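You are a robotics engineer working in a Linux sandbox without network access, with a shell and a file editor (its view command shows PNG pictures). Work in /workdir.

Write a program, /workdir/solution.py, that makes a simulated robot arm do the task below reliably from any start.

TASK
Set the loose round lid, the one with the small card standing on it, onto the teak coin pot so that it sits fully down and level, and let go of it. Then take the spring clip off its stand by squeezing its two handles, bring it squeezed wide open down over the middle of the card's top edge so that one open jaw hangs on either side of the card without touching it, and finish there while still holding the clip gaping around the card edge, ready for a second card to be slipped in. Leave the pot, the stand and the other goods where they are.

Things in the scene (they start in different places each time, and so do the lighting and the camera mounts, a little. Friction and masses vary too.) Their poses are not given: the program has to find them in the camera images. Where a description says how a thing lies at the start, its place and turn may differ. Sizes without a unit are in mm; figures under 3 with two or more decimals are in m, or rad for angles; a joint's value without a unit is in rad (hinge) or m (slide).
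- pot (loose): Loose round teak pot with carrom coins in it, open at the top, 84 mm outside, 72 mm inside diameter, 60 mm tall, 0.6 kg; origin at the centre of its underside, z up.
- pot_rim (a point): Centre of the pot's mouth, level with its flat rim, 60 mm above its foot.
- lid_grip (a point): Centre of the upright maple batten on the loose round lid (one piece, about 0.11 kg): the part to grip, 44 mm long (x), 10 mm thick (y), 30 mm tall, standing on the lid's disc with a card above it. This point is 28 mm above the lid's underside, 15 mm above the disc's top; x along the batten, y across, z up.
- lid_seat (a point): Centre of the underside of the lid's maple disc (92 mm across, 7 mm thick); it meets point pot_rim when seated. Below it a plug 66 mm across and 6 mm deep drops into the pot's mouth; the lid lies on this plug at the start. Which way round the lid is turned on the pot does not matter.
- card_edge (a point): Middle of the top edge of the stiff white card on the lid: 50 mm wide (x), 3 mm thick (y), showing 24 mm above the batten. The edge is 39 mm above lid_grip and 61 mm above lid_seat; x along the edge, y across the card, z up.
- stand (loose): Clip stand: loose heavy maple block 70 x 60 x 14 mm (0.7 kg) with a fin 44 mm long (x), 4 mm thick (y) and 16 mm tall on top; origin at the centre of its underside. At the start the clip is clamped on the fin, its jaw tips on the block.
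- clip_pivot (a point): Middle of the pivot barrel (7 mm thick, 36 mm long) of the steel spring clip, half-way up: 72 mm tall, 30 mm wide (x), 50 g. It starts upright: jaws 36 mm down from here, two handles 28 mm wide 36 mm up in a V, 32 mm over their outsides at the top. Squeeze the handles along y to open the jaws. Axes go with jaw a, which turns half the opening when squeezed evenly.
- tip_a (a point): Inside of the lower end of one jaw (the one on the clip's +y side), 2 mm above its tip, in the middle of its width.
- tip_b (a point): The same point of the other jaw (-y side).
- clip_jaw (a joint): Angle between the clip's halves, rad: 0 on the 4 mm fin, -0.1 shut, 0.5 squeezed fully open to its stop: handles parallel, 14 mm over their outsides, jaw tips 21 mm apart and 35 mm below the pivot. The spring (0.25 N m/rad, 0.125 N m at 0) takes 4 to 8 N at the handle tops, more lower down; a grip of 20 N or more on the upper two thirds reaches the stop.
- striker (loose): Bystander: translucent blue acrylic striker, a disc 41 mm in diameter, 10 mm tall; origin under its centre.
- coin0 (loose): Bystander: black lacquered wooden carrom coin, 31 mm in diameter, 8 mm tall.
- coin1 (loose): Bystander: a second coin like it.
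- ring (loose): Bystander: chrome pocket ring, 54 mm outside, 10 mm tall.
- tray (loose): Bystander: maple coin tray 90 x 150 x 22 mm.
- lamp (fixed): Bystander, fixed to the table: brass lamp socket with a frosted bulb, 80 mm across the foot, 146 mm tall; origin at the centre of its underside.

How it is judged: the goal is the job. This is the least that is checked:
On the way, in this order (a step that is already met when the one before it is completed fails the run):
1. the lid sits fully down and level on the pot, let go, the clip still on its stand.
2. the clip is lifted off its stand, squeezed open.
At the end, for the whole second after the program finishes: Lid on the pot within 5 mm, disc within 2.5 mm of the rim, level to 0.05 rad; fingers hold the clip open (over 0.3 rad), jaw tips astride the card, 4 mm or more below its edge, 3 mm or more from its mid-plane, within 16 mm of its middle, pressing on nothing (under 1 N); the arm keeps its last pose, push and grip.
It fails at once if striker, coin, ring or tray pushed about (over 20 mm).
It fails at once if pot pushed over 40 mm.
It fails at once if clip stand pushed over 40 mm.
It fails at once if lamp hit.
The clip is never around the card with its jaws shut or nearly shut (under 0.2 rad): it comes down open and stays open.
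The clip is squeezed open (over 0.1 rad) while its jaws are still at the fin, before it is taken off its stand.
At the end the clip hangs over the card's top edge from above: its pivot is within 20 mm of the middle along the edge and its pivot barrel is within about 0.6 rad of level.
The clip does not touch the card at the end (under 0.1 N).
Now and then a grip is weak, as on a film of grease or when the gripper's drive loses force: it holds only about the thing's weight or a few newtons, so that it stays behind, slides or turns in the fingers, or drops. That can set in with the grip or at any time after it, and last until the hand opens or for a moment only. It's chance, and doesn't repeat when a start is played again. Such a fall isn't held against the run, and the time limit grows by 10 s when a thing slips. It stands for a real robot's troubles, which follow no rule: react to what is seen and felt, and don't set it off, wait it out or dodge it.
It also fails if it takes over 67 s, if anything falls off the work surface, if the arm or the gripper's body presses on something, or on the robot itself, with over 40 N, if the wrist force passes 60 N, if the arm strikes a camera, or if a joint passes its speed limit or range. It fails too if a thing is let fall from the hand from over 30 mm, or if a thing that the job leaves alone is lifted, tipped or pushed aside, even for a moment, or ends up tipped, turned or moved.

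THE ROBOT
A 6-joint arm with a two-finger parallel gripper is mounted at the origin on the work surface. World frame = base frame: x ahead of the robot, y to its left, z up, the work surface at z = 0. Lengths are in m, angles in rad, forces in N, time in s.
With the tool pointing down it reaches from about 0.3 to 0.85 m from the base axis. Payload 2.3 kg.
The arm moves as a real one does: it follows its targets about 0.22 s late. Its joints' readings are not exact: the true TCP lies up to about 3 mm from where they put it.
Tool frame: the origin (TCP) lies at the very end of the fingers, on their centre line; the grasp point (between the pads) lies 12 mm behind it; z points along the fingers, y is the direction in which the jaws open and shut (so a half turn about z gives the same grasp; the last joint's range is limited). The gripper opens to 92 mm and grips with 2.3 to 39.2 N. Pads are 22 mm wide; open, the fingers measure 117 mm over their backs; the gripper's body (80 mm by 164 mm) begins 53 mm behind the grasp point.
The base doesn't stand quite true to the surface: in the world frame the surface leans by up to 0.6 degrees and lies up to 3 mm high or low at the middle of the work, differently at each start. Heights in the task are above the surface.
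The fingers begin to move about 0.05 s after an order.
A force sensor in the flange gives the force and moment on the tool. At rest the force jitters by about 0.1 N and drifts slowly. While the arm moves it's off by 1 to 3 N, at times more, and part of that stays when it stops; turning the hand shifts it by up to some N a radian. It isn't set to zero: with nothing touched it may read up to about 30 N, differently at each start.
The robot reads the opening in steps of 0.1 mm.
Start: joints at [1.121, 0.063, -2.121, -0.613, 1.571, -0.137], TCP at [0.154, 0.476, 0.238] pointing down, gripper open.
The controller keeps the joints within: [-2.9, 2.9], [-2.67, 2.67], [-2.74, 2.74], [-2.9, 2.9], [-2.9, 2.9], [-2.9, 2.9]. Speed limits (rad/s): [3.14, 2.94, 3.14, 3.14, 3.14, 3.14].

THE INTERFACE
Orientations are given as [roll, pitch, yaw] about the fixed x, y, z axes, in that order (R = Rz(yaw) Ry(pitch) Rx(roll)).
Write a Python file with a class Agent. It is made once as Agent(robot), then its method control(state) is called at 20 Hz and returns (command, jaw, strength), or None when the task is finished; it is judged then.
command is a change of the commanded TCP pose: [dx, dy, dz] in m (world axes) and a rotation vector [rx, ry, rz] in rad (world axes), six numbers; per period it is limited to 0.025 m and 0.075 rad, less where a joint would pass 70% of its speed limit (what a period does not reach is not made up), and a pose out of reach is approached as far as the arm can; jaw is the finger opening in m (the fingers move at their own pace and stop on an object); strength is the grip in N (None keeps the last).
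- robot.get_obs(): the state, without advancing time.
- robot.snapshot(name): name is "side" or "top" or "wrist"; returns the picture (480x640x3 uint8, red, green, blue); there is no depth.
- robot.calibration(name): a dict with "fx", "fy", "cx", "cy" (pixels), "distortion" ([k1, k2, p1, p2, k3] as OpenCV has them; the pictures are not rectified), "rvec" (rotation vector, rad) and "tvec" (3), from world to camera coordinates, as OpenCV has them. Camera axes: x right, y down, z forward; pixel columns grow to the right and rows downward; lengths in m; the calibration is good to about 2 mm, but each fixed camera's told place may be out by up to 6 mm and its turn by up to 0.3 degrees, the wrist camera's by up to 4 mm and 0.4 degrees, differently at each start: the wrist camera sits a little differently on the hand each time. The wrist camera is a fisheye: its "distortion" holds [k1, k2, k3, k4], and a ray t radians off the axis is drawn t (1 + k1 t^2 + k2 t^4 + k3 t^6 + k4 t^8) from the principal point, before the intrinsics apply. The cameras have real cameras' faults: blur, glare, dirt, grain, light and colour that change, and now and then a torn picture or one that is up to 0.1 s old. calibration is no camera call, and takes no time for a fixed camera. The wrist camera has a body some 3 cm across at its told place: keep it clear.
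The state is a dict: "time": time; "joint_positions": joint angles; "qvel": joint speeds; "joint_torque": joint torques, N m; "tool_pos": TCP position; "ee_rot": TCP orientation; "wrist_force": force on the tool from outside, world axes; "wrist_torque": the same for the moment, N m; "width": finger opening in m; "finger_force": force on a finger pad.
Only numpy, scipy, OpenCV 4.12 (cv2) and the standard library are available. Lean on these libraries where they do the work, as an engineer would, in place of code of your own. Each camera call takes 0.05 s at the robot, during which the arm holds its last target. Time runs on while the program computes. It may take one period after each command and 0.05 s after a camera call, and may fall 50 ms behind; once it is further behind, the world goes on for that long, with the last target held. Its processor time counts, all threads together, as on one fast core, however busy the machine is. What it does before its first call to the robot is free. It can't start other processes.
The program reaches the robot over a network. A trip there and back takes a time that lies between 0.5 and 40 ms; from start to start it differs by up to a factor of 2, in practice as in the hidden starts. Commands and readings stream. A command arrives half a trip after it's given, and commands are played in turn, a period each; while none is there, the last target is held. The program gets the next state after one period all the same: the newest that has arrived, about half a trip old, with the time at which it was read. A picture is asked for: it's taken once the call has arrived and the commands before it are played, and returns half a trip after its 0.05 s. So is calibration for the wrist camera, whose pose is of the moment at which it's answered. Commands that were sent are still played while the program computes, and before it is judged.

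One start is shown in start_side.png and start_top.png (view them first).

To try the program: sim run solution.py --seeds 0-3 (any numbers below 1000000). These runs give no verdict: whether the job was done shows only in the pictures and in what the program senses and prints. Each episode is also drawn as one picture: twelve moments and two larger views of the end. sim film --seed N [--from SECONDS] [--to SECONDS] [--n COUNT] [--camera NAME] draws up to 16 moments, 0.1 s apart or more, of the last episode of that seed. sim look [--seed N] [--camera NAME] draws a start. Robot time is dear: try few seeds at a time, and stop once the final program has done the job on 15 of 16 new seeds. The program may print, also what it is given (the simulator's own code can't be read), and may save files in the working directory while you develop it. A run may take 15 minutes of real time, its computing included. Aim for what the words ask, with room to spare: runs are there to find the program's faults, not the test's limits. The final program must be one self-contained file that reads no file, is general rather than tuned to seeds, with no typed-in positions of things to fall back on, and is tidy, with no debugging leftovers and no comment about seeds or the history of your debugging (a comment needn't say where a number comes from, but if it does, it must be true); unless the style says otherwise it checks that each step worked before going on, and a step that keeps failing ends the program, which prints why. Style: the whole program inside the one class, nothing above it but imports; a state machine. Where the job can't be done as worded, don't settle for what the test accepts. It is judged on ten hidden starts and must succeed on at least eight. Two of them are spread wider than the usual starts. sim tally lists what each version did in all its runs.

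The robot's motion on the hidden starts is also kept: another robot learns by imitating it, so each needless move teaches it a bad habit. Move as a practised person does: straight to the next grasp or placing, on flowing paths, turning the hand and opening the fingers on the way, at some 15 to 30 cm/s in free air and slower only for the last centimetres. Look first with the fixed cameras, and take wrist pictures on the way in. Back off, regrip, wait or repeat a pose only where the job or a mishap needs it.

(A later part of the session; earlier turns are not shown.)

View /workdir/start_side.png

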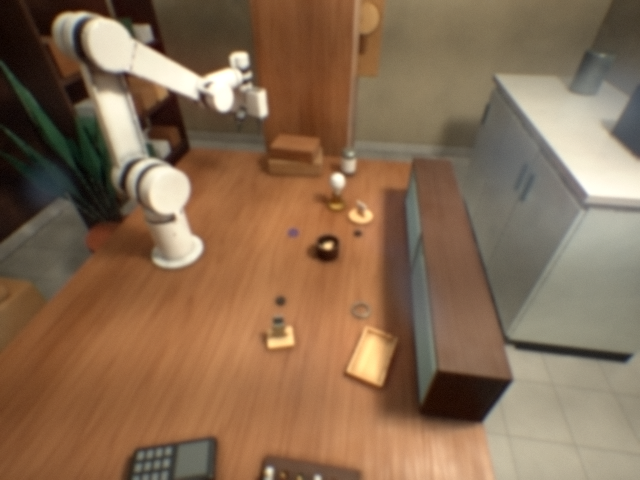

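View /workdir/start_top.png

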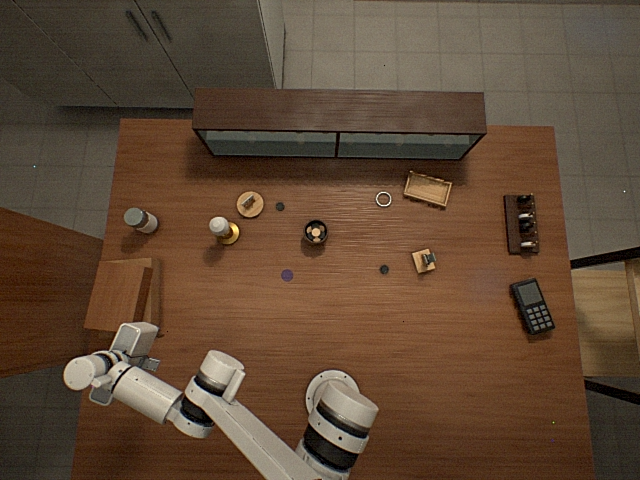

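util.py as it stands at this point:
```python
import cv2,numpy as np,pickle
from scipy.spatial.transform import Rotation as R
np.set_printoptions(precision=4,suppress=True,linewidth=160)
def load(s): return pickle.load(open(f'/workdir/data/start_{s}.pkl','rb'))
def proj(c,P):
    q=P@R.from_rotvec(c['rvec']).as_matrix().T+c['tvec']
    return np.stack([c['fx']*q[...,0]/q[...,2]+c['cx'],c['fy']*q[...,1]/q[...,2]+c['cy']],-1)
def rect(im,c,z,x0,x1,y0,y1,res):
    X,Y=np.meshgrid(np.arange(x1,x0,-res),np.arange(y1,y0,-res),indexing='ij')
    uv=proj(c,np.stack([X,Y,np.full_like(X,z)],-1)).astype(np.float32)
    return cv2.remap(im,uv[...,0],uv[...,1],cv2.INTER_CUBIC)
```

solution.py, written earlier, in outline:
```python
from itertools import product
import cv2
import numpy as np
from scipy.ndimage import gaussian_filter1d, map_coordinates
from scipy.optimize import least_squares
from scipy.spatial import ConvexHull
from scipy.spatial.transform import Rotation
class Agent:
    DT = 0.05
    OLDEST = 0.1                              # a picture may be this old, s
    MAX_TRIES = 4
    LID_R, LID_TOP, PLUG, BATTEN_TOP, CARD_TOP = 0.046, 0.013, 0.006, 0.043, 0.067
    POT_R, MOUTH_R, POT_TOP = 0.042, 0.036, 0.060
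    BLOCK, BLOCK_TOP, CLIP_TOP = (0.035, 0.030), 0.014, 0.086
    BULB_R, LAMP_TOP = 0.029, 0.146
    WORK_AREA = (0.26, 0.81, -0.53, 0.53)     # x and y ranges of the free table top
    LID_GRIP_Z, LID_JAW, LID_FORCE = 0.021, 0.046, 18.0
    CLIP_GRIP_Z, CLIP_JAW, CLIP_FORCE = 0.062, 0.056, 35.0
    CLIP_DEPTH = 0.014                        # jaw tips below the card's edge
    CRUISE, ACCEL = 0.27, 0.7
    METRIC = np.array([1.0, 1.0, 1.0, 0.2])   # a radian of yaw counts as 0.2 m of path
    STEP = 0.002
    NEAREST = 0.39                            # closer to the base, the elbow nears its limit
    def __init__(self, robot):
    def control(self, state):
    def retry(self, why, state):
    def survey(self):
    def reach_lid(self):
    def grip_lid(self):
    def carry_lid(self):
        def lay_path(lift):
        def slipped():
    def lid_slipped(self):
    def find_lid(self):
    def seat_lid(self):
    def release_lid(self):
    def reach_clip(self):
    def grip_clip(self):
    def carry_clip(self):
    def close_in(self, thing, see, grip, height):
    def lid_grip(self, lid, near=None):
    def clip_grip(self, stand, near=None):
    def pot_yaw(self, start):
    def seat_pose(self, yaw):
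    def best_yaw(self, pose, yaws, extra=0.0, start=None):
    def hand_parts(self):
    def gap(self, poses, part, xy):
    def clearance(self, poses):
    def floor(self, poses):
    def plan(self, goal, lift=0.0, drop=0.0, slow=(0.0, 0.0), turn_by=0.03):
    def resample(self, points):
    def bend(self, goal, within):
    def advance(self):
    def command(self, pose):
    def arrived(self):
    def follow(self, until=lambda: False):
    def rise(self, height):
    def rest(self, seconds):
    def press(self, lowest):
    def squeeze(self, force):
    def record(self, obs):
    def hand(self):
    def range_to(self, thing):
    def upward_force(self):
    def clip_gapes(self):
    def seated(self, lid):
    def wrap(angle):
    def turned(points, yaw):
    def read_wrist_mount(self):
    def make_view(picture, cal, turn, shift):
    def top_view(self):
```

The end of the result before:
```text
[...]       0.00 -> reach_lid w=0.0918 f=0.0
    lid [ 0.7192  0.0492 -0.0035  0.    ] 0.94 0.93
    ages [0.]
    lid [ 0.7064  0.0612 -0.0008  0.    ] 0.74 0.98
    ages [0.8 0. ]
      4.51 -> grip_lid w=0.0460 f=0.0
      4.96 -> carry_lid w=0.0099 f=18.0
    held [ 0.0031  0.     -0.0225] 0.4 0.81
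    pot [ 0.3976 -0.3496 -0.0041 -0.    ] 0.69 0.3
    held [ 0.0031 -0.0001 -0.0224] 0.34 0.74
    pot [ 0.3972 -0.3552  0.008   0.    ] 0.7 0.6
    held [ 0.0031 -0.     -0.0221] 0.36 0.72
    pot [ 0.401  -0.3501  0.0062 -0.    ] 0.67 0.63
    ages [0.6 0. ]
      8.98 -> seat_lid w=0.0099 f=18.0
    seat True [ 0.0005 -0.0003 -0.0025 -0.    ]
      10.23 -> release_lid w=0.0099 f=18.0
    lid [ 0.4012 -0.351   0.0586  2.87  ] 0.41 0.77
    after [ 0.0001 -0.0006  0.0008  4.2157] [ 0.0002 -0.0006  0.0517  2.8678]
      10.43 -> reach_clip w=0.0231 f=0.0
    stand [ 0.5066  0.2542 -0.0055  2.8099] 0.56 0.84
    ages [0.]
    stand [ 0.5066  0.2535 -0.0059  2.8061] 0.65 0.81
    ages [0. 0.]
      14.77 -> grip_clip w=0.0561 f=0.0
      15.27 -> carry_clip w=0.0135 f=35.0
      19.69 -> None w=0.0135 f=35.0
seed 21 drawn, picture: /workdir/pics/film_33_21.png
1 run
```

```bash
cd /workdir; cat > replay.py <<'E'
from util import *
import sys,io,contextlib,importlib
import solution
def agent(s):
    D=pickle.load(open(f'data/run_{s}.pkl','rb'));a=solution.Agent(None);a.mount=D['mount'];a.wrist_cal=D['wrist_cal'];a.top_cal=D['top_cal'];return a,D
def crop(a,v,im,pose,outl,half=62,z=3.5):
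    uv=a.project(v,pose[:3]+a.turned(outl[:,:3],pose[3]));c=uv.mean(0).round().astype(int)
    p=np.pad(im,((99,99),(99,99),(0,0)))[c[1]+99-half:c[1]+99+half,c[0]+99-half:c[0]+99+half,::-1]
    p=cv2.resize(p,None,fx=z,fy=z,interpolation=cv2.INTER_CUBIC)
    for q in (uv-c+half+.5)*z-.5: cv2.circle(p,tuple(int(round(x)) for x in q),1,(0,255,0),-1)
    return p
def sheet(o,n=4):
    while len(o)%n:o.append(o[0]*0)
    cv2.imwrite('m.png',np.vstack([np.hstack(o[i:i+n]) for i in range(0,len(o),n)]))
if __name__=='__main__':
  o=[]
  for s in sys.argv[1:]:
    a,D=agent(s)
    for p in D['pics']:
        if p['state']!='carry_lid':continue
        v=a.place_view(p['im'],p['track']);a.see_held_lid(v);pot,sc=a.search(v,a.rim_outline(),p['pot'],.028);pot,sh=a.fit(v,a.rim_outline(),pot)
        o.append(crop(a,v,p['im'],pot,a.rim_outline()))
  sheet(o,3)
E
python3 replay.py 8 9 10 21 >/dev/null
```

View /workdir/m.png

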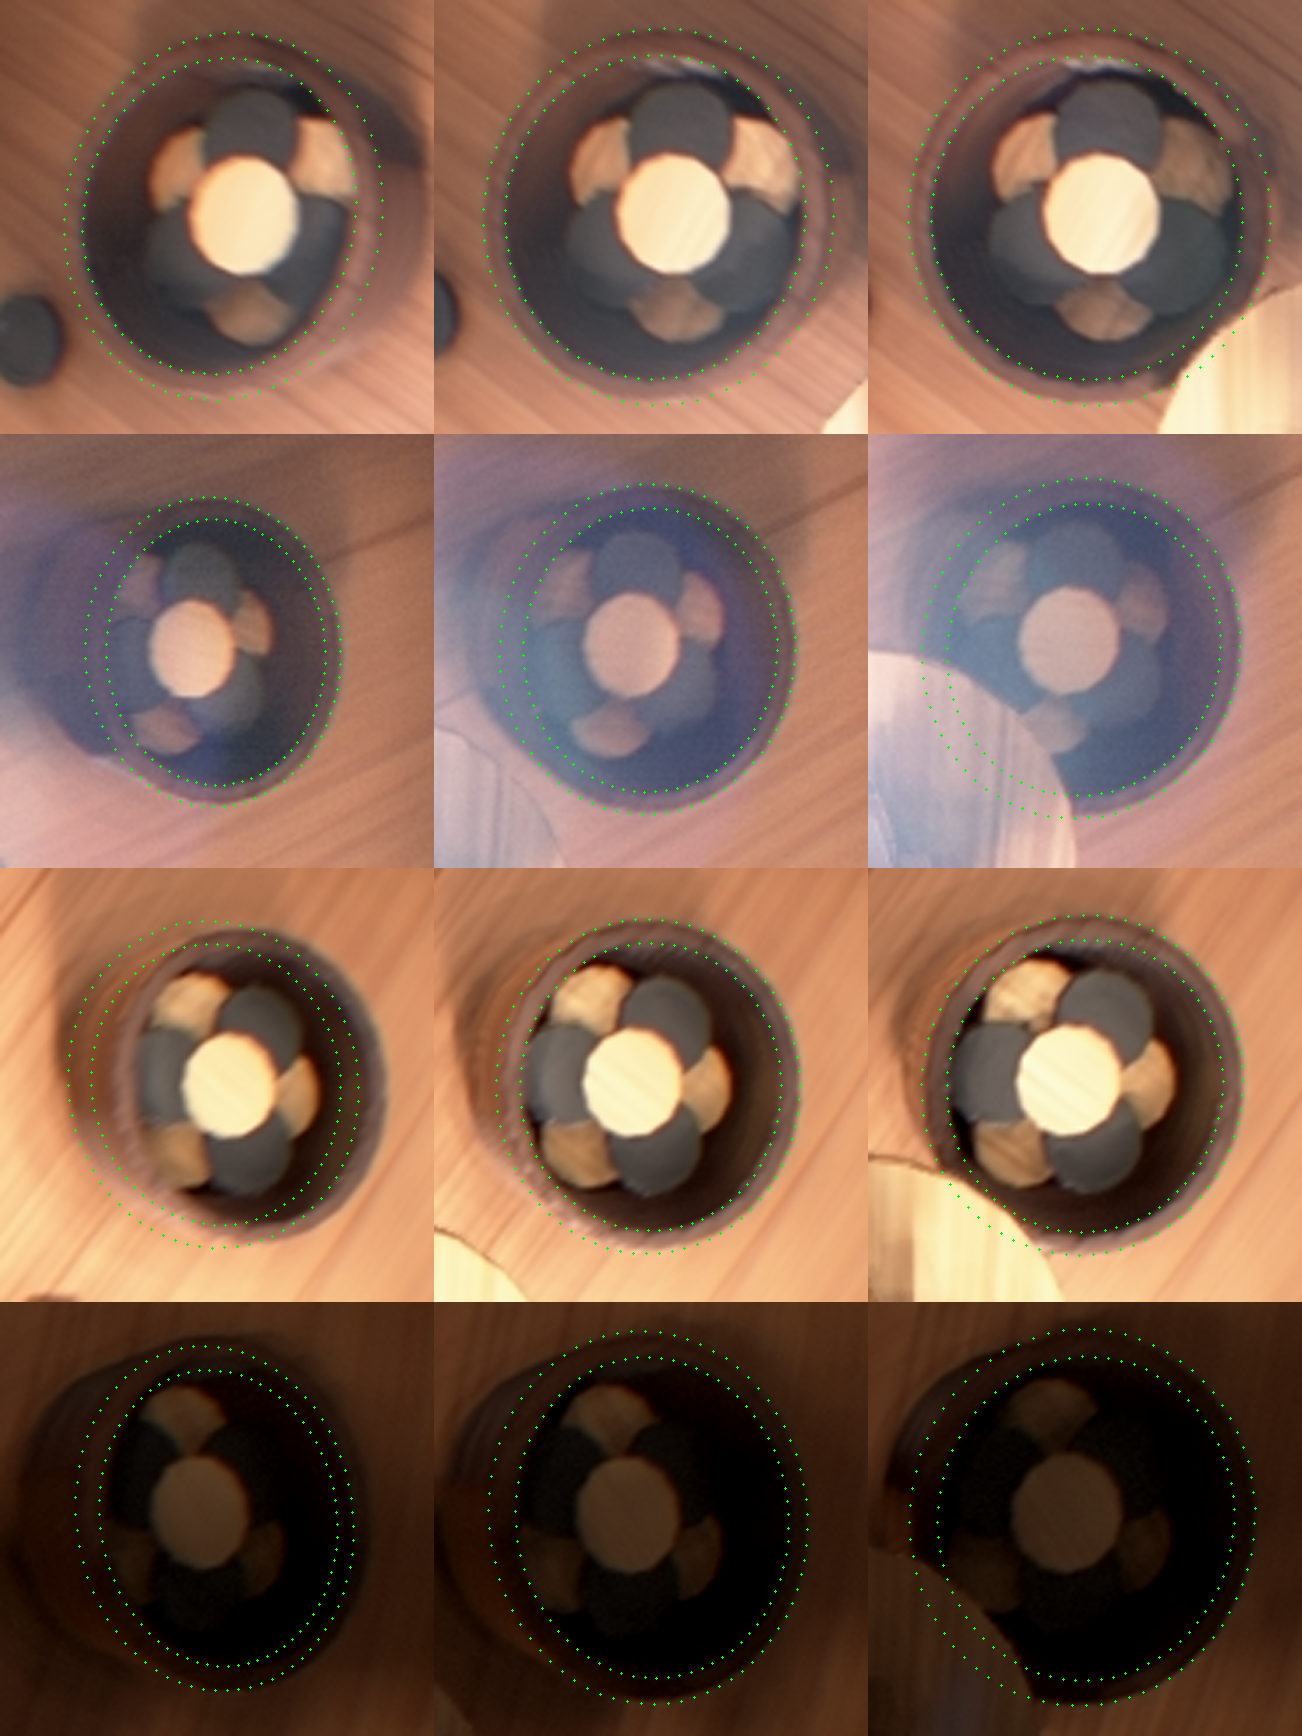

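```bash
cd /workdir; cat > cal.py <<'E'
from replay import *
from scipy.optimize import least_squares
def quiet(f,*a,**k):
    with contextlib.redirect_stdout(io.StringIO()): return f(*a,**k)
T={0:[(.588,.185),(.413,-.312),(.49,-.031,1.14)],8:[(.424,-.246),(.438,.077),(.555,.177,.35)]}
for s in (0,8):
    a,D=agent(s);l,P=pickle.load(open(f'data/p1_{s}.pkl','rb'))
    def V(p): return a.place_view(p['im'],[x[0] for x in l if p['o1']['time']-1<x[0]['time']<p['o1']['time']]+[p['o1']])
    L=[quiet(a.see_lid,V(p),np.r_[T[s][0],0,0],.03) for p in P[:5]]
    for p,x in zip(P,L):
        v=V(p);lag=v['earlier']-v['hand'];print('lid',x,'age ms',-100*((x-L[3])[:2]@lag[:2])/(lag[:2]@lag[:2]))
    for d in (0,.0005,.001):
        a.BLOCK=(.035-d,.03-d)
        print('stand',d,[quiet(a.see_stand,V(p),np.r_[T[s][2][:2],0,T[s][2][2]],.02) for p in P[5:7]])
    v=V(P[7]);g=np.r_[T[s][1],0,0];p0,_=a.search(v,a.rim_outline(),g,.02);print('rim',a.fit(v,a.rim_outline(),p0,slack=.05))
    for o in (a.circle(.042,.06,False),a.circle(.036,.06,False)): print('  ',a.fit(v,o,p0,slack=.05))
    c=a.circle(.0155,.03,True,36);print('coin',a.fit(v,c,a.search(v,c,g,.02)[0],slack=.5))
print()
for s in (0,8,9,10,21):
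    a,D=agent(s);V=[a.place_view(p['im'],p['track']) for p in D['pics'] if p['state']=='carry_lid'];g=[p['pot'] for p in D['pics'] if p['state']=='carry_lid'][0]
    last=D['pics'][-1]['lid'];print(s,'lid',last-[0,0,.054,0])
    for v in V:
        quiet(a.see_held_lid,v);c=a.circle(.0155,.03,True,36);x,sc=a.search(v,c,g,.03);x,sh=a.fit(v,c,x,slack=.5);print('  coin',x,sc,sh,'v',10*(v['hand']-v['earlier']))
        x[2]=last[2]-.054
        print('     ',*[a.fit(v,o,x,slack=.05) for o in (a.circle(.042,.06,False),a.circle(.036,.06,False))])
E
python3 cal.py
```

```text
lid [0.5903 0.1831 0.004  2.205 ] age ms 11.538313617795708
lid [0.5888 0.1851 0.0039 2.205 ] age ms 3.135093212763149
lid [0.5889 0.1854 0.0056 2.205 ] age ms 3.0680805536473517
lid [0.5882 0.1852 0.0027 2.205 ] age ms -0.0
lid [0.5888 0.1849 0.0029 2.205 ] age ms -435.3874276236899
stand 0 [array([ 0.4885, -0.0359, -0.0015,  1.1444]), array([ 0.4894, -0.0356, -0.0004,  1.1475])]
stand 0.0005 [array([ 0.4888, -0.0348,  0.0036,  1.1437]), array([ 0.4898, -0.0345,  0.0037,  1.146 ])]
stand 0.001 [array([ 0.4892, -0.0337,  0.0089,  1.1416]), array([ 0.4901, -0.0334,  0.0077,  1.1473])]
rim (array([ 0.4109, -0.3119,  0.0026, -0.    ]), np.float64(0.5972222222222222))
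   (array([ 0.4111, -0.3127, -0.0013,  0.    ]), np.float64(0.9722222222222222))
   (array([ 0.4112, -0.3119,  0.0054, -0.    ]), np.float64(0.8055555555555556))
coin (array([ 0.4099, -0.3125, -0.0151, -0.    ]), np.float64(1.0))
lid [ 0.4239 -0.2533 -0.0004  0.21  ] age ms 12.34217848857362
lid [ 0.4239 -0.2492  0.0008  0.175 ] age ms 2.64978009126916
lid [ 0.4259 -0.2564  0.0007  0.245 ] age ms 37.258826243568926
lid [ 0.4236 -0.2485 -0.0014  0.245 ] age ms -0.0
lid [ 0.4243 -0.2484 -0.0007  0.21  ] age ms -345.79805071830566
stand 0 [array([ 0.5526,  0.1751, -0.0055,  0.3529]), array([ 0.5529,  0.1755, -0.0052,  0.3482])]
stand 0.0005 [array([ 0.5536,  0.1756, -0.0006,  0.3533]), array([ 0.5539,  0.1761, -0.001 ,  0.3479])]
stand 0.001 [array([0.5545, 0.1761, 0.0042, 0.3542]), array([0.555 , 0.1766, 0.0033, 0.3498])]
rim (array([ 0.4381,  0.0754, -0.0002, -0.    ]), np.float64(0.625))
   (array([ 0.4382,  0.0753, -0.0017,  0.    ]), np.float64(0.9583333333333334))
   (array([0.438 , 0.0753, 0.0045, 0.    ]), np.float64(0.8333333333333334))
coin (array([ 0.4373,  0.0743, -0.0176,  0.    ]), np.float64(1.0))

0 lid [ 0.4133 -0.3117  0.0002 -1.0516]
  coin [ 0.4039 -0.3168 -0.0081  0.    ] 0.8938801884651184 1.0 v [-0.0434 -0.1162 -0.0177 -0.01  ]
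      (array([ 0.4045, -0.3172, -0.0037, -0.    ]), np.float64(0.2361111111111111)) (array([ 0.4038, -0.3168, -0.0042, -0.    ]), np.float64(0.375))
  coin [ 0.4036 -0.3156 -0.0098 -0.    ] 0.8999288082122803 1.0 v [-0.0294 -0.0858 -0.0093  0.004 ]
      (array([ 0.4039, -0.3169, -0.0046, -0.    ]), np.float64(0.2916666666666667)) (array([ 0.4031, -0.3152, -0.0042,  0.    ]), np.float64(0.375))
  coin [ 0.4037 -0.3135 -0.0108 -0.    ] 0.919851541519165 1.0 v [-0.0271 -0.0744 -0.0091  0.0078]
      (array([ 0.4042, -0.3144, -0.0028, -0.    ]), np.float64(0.28125)) (array([ 0.4027, -0.3129, -0.0043, -0.    ]), np.float64(0.3333333333333333))
8 lid [ 0.44    0.0759 -0.0009  0.645 ]
  coin [ 0.4337  0.0831 -0.0081  0.    ] 0.9505728483200073 1.0 v [0.0046 0.1273 0.017  0.1981]
      (array([ 0.4351,  0.0829, -0.0062, -0.    ]), np.float64(0.3055555555555556)) (array([ 0.4329,  0.083 , -0.0018,  0.    ]), np.float64(0.2638888888888889))
  coin [ 0.4333  0.0815 -0.0109 -0.    ] 0.9564234614372253 1.0 v [0.0037 0.1001 0.0067 0.0377]
      (array([ 0.4339,  0.082 , -0.0052,  0.    ]), np.float64(0.2638888888888889)) (array([ 0.4325,  0.0807, -0.0015,  0.    ]), np.float64(0.3333333333333333))
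  coin [ 0.4331  0.0792 -0.0117  0.    ] 0.9596585631370544 1.0 v [-0.0001  0.0865  0.0029  0.0094]
      (array([ 0.4331,  0.0798, -0.001 ,  0.    ]), np.float64(0.3076923076923077)) (array([ 0.4334,  0.0789,  0.0006, -0.    ]), np.float64(0.3055555555555556))
9 lid [ 0.5008 -0.2463 -0.001  -0.51  ]
  coin [ 0.4897 -0.2685 -0.0177 -0.    ] 0.9608676433563232 1.0 v [ 0.0194 -0.107  -0.0167 -0.3957]
      (array([ 0.4899, -0.2656,  0.0026, -0.    ]), np.float64(0.2222222222222222)) (array([ 0.4899, -0.2689, -0.0045, -0.    ]), np.float64(0.1527777777777778))
  coin [ 0.492  -0.2562 -0.0172  0.    ] 0.9464860558509827 1.0 v [ 0.0139 -0.0911 -0.0157 -0.0844]
      (array([ 0.4924, -0.255 , -0.0007, -0.    ]), np.float64(0.2222222222222222)) (array([ 0.4919, -0.2578, -0.004 ,  0.    ]), np.float64(0.18055555555555555))
  coin [ 0.4916 -0.2528 -0.0162  0.    ] 0.9271823763847351 1.0 v [ 0.0118 -0.0833 -0.0152 -0.0055]
      (array([ 0.4938, -0.2489, -0.0003, -0.    ]), np.float64(0.3333333333333333)) (array([ 0.4927, -0.2539, -0.0056,  0.    ]), np.float64(0.39285714285714285))
10 lid [ 0.4408 -0.212  -0.0001 -0.959 ]
  coin [ 0.428  -0.225  -0.0125 -0.    ] 0.8789294362068176 1.0 v [-0.0398 -0.131  -0.0092 -0.1159]
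      (array([ 0.4288, -0.2253, -0.0024, -0.    ]), np.float64(0.20833333333333334)) (array([ 0.4274, -0.2258, -0.0057, -0.    ]), np.float64(0.25))
  coin [ 0.4275 -0.2236 -0.0149 -0.    ] 0.8544933199882507 1.0 v [-0.0299 -0.0893 -0.0178 -0.023 ]
      (array([ 0.4274, -0.2241, -0.0021, -0.    ]), np.float64(0.20833333333333334)) (array([ 0.4273, -0.2247, -0.0055,  0.    ]), np.float64(0.25))
  coin [ 0.4285 -0.2202 -0.0141 -0.    ] 0.8465677499771118 1.0 v [-0.0252 -0.0806 -0.0112  0.0032]
      (array([ 0.4303, -0.2202,  0.0052, -0.    ]), np.float64(0.19672131147540983)) (array([ 0.4286, -0.2205, -0.0046, -0.    ]), np.float64(0.3235294117647059))
21 lid [ 0.4012 -0.351   0.0046 -1.3457]
  coin [ 0.388  -0.3548 -0.0063  0.    ] 0.9347327351570129 1.0 v [-0.0655 -0.0928  0.0062 -0.3206]
      (array([ 0.3923, -0.3538,  0.0097,  0.    ]), np.float64(0.19444444444444445)) (array([ 0.3894, -0.3534,  0.0023, -0.    ]), np.float64(0.2638888888888889))
  coin [ 0.3845 -0.3584 -0.0069  0.    ] 0.9324033260345459 1.0 v [-0.0549 -0.078   0.0066 -0.0727]
      (array([ 0.3855, -0.3585, -0.0023,  0.    ]), np.float64(0.1527777777777778)) (array([ 0.3867, -0.3579,  0.0027,  0.    ]), np.float64(0.3472222222222222))
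  coin [ 0.3916 -0.3496 -0.0071 -0.    ] 0.9548161625862122 1.0 v [-0.0509 -0.0725  0.0055 -0.0057]
      (array([ 0.3931, -0.3494, -0.0015, -0.    ]), np.float64(0.23333333333333334)) (array([ 0.4001, -0.3483,  0.0141, -0.    ]), np.float64(0.3709677419354839))
```

```bash
cd /workdir; cat > cal2.py <<'E'
from replay import *
def quiet(f,*a,**k):
    with contextlib.redirect_stdout(io.StringIO()): return f(*a,**k)
for s in (0,8,9,10,21):
    a,D=agent(s);V=[a.place_view(p['im'],p['track']) for p in D['pics'] if p['state']=='carry_lid'];g=[p['pot'] for p in D['pics'] if p['state']=='carry_lid'][0]
    last=D['pics'][-1]['lid'];print(s,'lid',last-[0,0,.054,0])
    rim=np.r_[a.circle(.0418,.06,False),a.circle(.0368,.06,False)]
    for v in V:
        quiet(a.see_held_lid,v);c=a.circle(.0138,.045,True,36);x,sc=a.search(v,c,g,.03);x,sh=a.fit(v,c,x,slack=.5)
        cam=-v['turn'].inv().apply(v['shift']);ray=x[:3]+[0,0,.045]-cam
        y=np.r_[(cam+ray*(last[2]-.054+.045-cam[2])/ray[2])[:2],last[2]-.054,0]
        r,sh=a.fit(v,rim,y,slack=.05)
        t=(r[:2]-cam[:2])@ray[:2]/(ray[:2]@ray[:2]);q=cam+t*ray
        print('  rim',r[:3],round(sh,2),'coin z %.4f r %.4f off %.4f tan %.2f'%(q[2]-r[2],.0138*t,np.linalg.norm(q[:2]-r[:2]),np.linalg.norm(ray[:2])/-ray[2]))
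E
python3 cal2.py
```

```text
0 lid [ 0.4133 -0.3117  0.0002 -1.0516]
  rim [ 0.4113 -0.3125 -0.0011] 0.58 coin z 0.0401 r 0.0145 off 0.0005 tan 0.50
  rim [ 0.413  -0.3121  0.0019] 0.55 coin z 0.0423 r 0.0140 off 0.0005 tan 0.42
  rim [ 0.4113 -0.3122 -0.0003] 0.57 coin z 0.0410 r 0.0142 off 0.0002 tan 0.36
8 lid [ 0.44    0.0759 -0.0009  0.645 ]
  rim [ 0.4382  0.0762 -0.0013] 0.52 coin z 0.0404 r 0.0144 off 0.0005 tan 0.47
  rim [0.4386 0.0763 0.    ] 0.6 coin z 0.0409 r 0.0141 off 0.0005 tan 0.34
  rim [ 0.4384  0.0762 -0.0003] 0.72 coin z 0.0412 r 0.0140 off 0.0004 tan 0.27
9 lid [ 0.5008 -0.2463 -0.001  -0.51  ]
  rim [ 0.4968 -0.2556 -0.0012] 0.67 coin z 0.0404 r 0.0140 off 0.0003 tan 0.55
  rim [ 0.4997 -0.2468  0.0004] 0.65 coin z 0.0414 r 0.0138 off 0.0001 tan 0.42
  rim [ 0.4997 -0.2465  0.0006] 0.76 coin z 0.0414 r 0.0138 off 0.0000 tan 0.36
10 lid [ 0.4408 -0.212  -0.0001 -0.959 ]
  rim [ 0.436  -0.2193 -0.0028] 0.63 coin z 0.0412 r 0.0143 off 0.0003 tan 0.47
  rim [ 0.4358 -0.2197 -0.0024] 0.74 coin z 0.0415 r 0.0141 off 0.0003 tan 0.39
  rim [ 0.4357 -0.2189 -0.0029] 0.77 coin z 0.0410 r 0.0142 off 0.0004 tan 0.33
21 lid [ 0.4012 -0.351   0.0046 -1.3457]
  rim [ 0.4009 -0.3499  0.0061] 0.69 coin z 0.0407 r 0.0139 off 0.0000 tan 0.60
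  rim [ 0.3962 -0.3555  0.0067] 0.76 coin z 0.0410 r 0.0138 off 0.0000 tan 0.49
  rim [ 0.4007 -0.3497  0.0057] 0.8 coin z 0.0412 r 0.0139 off 0.0001 tan 0.38
```

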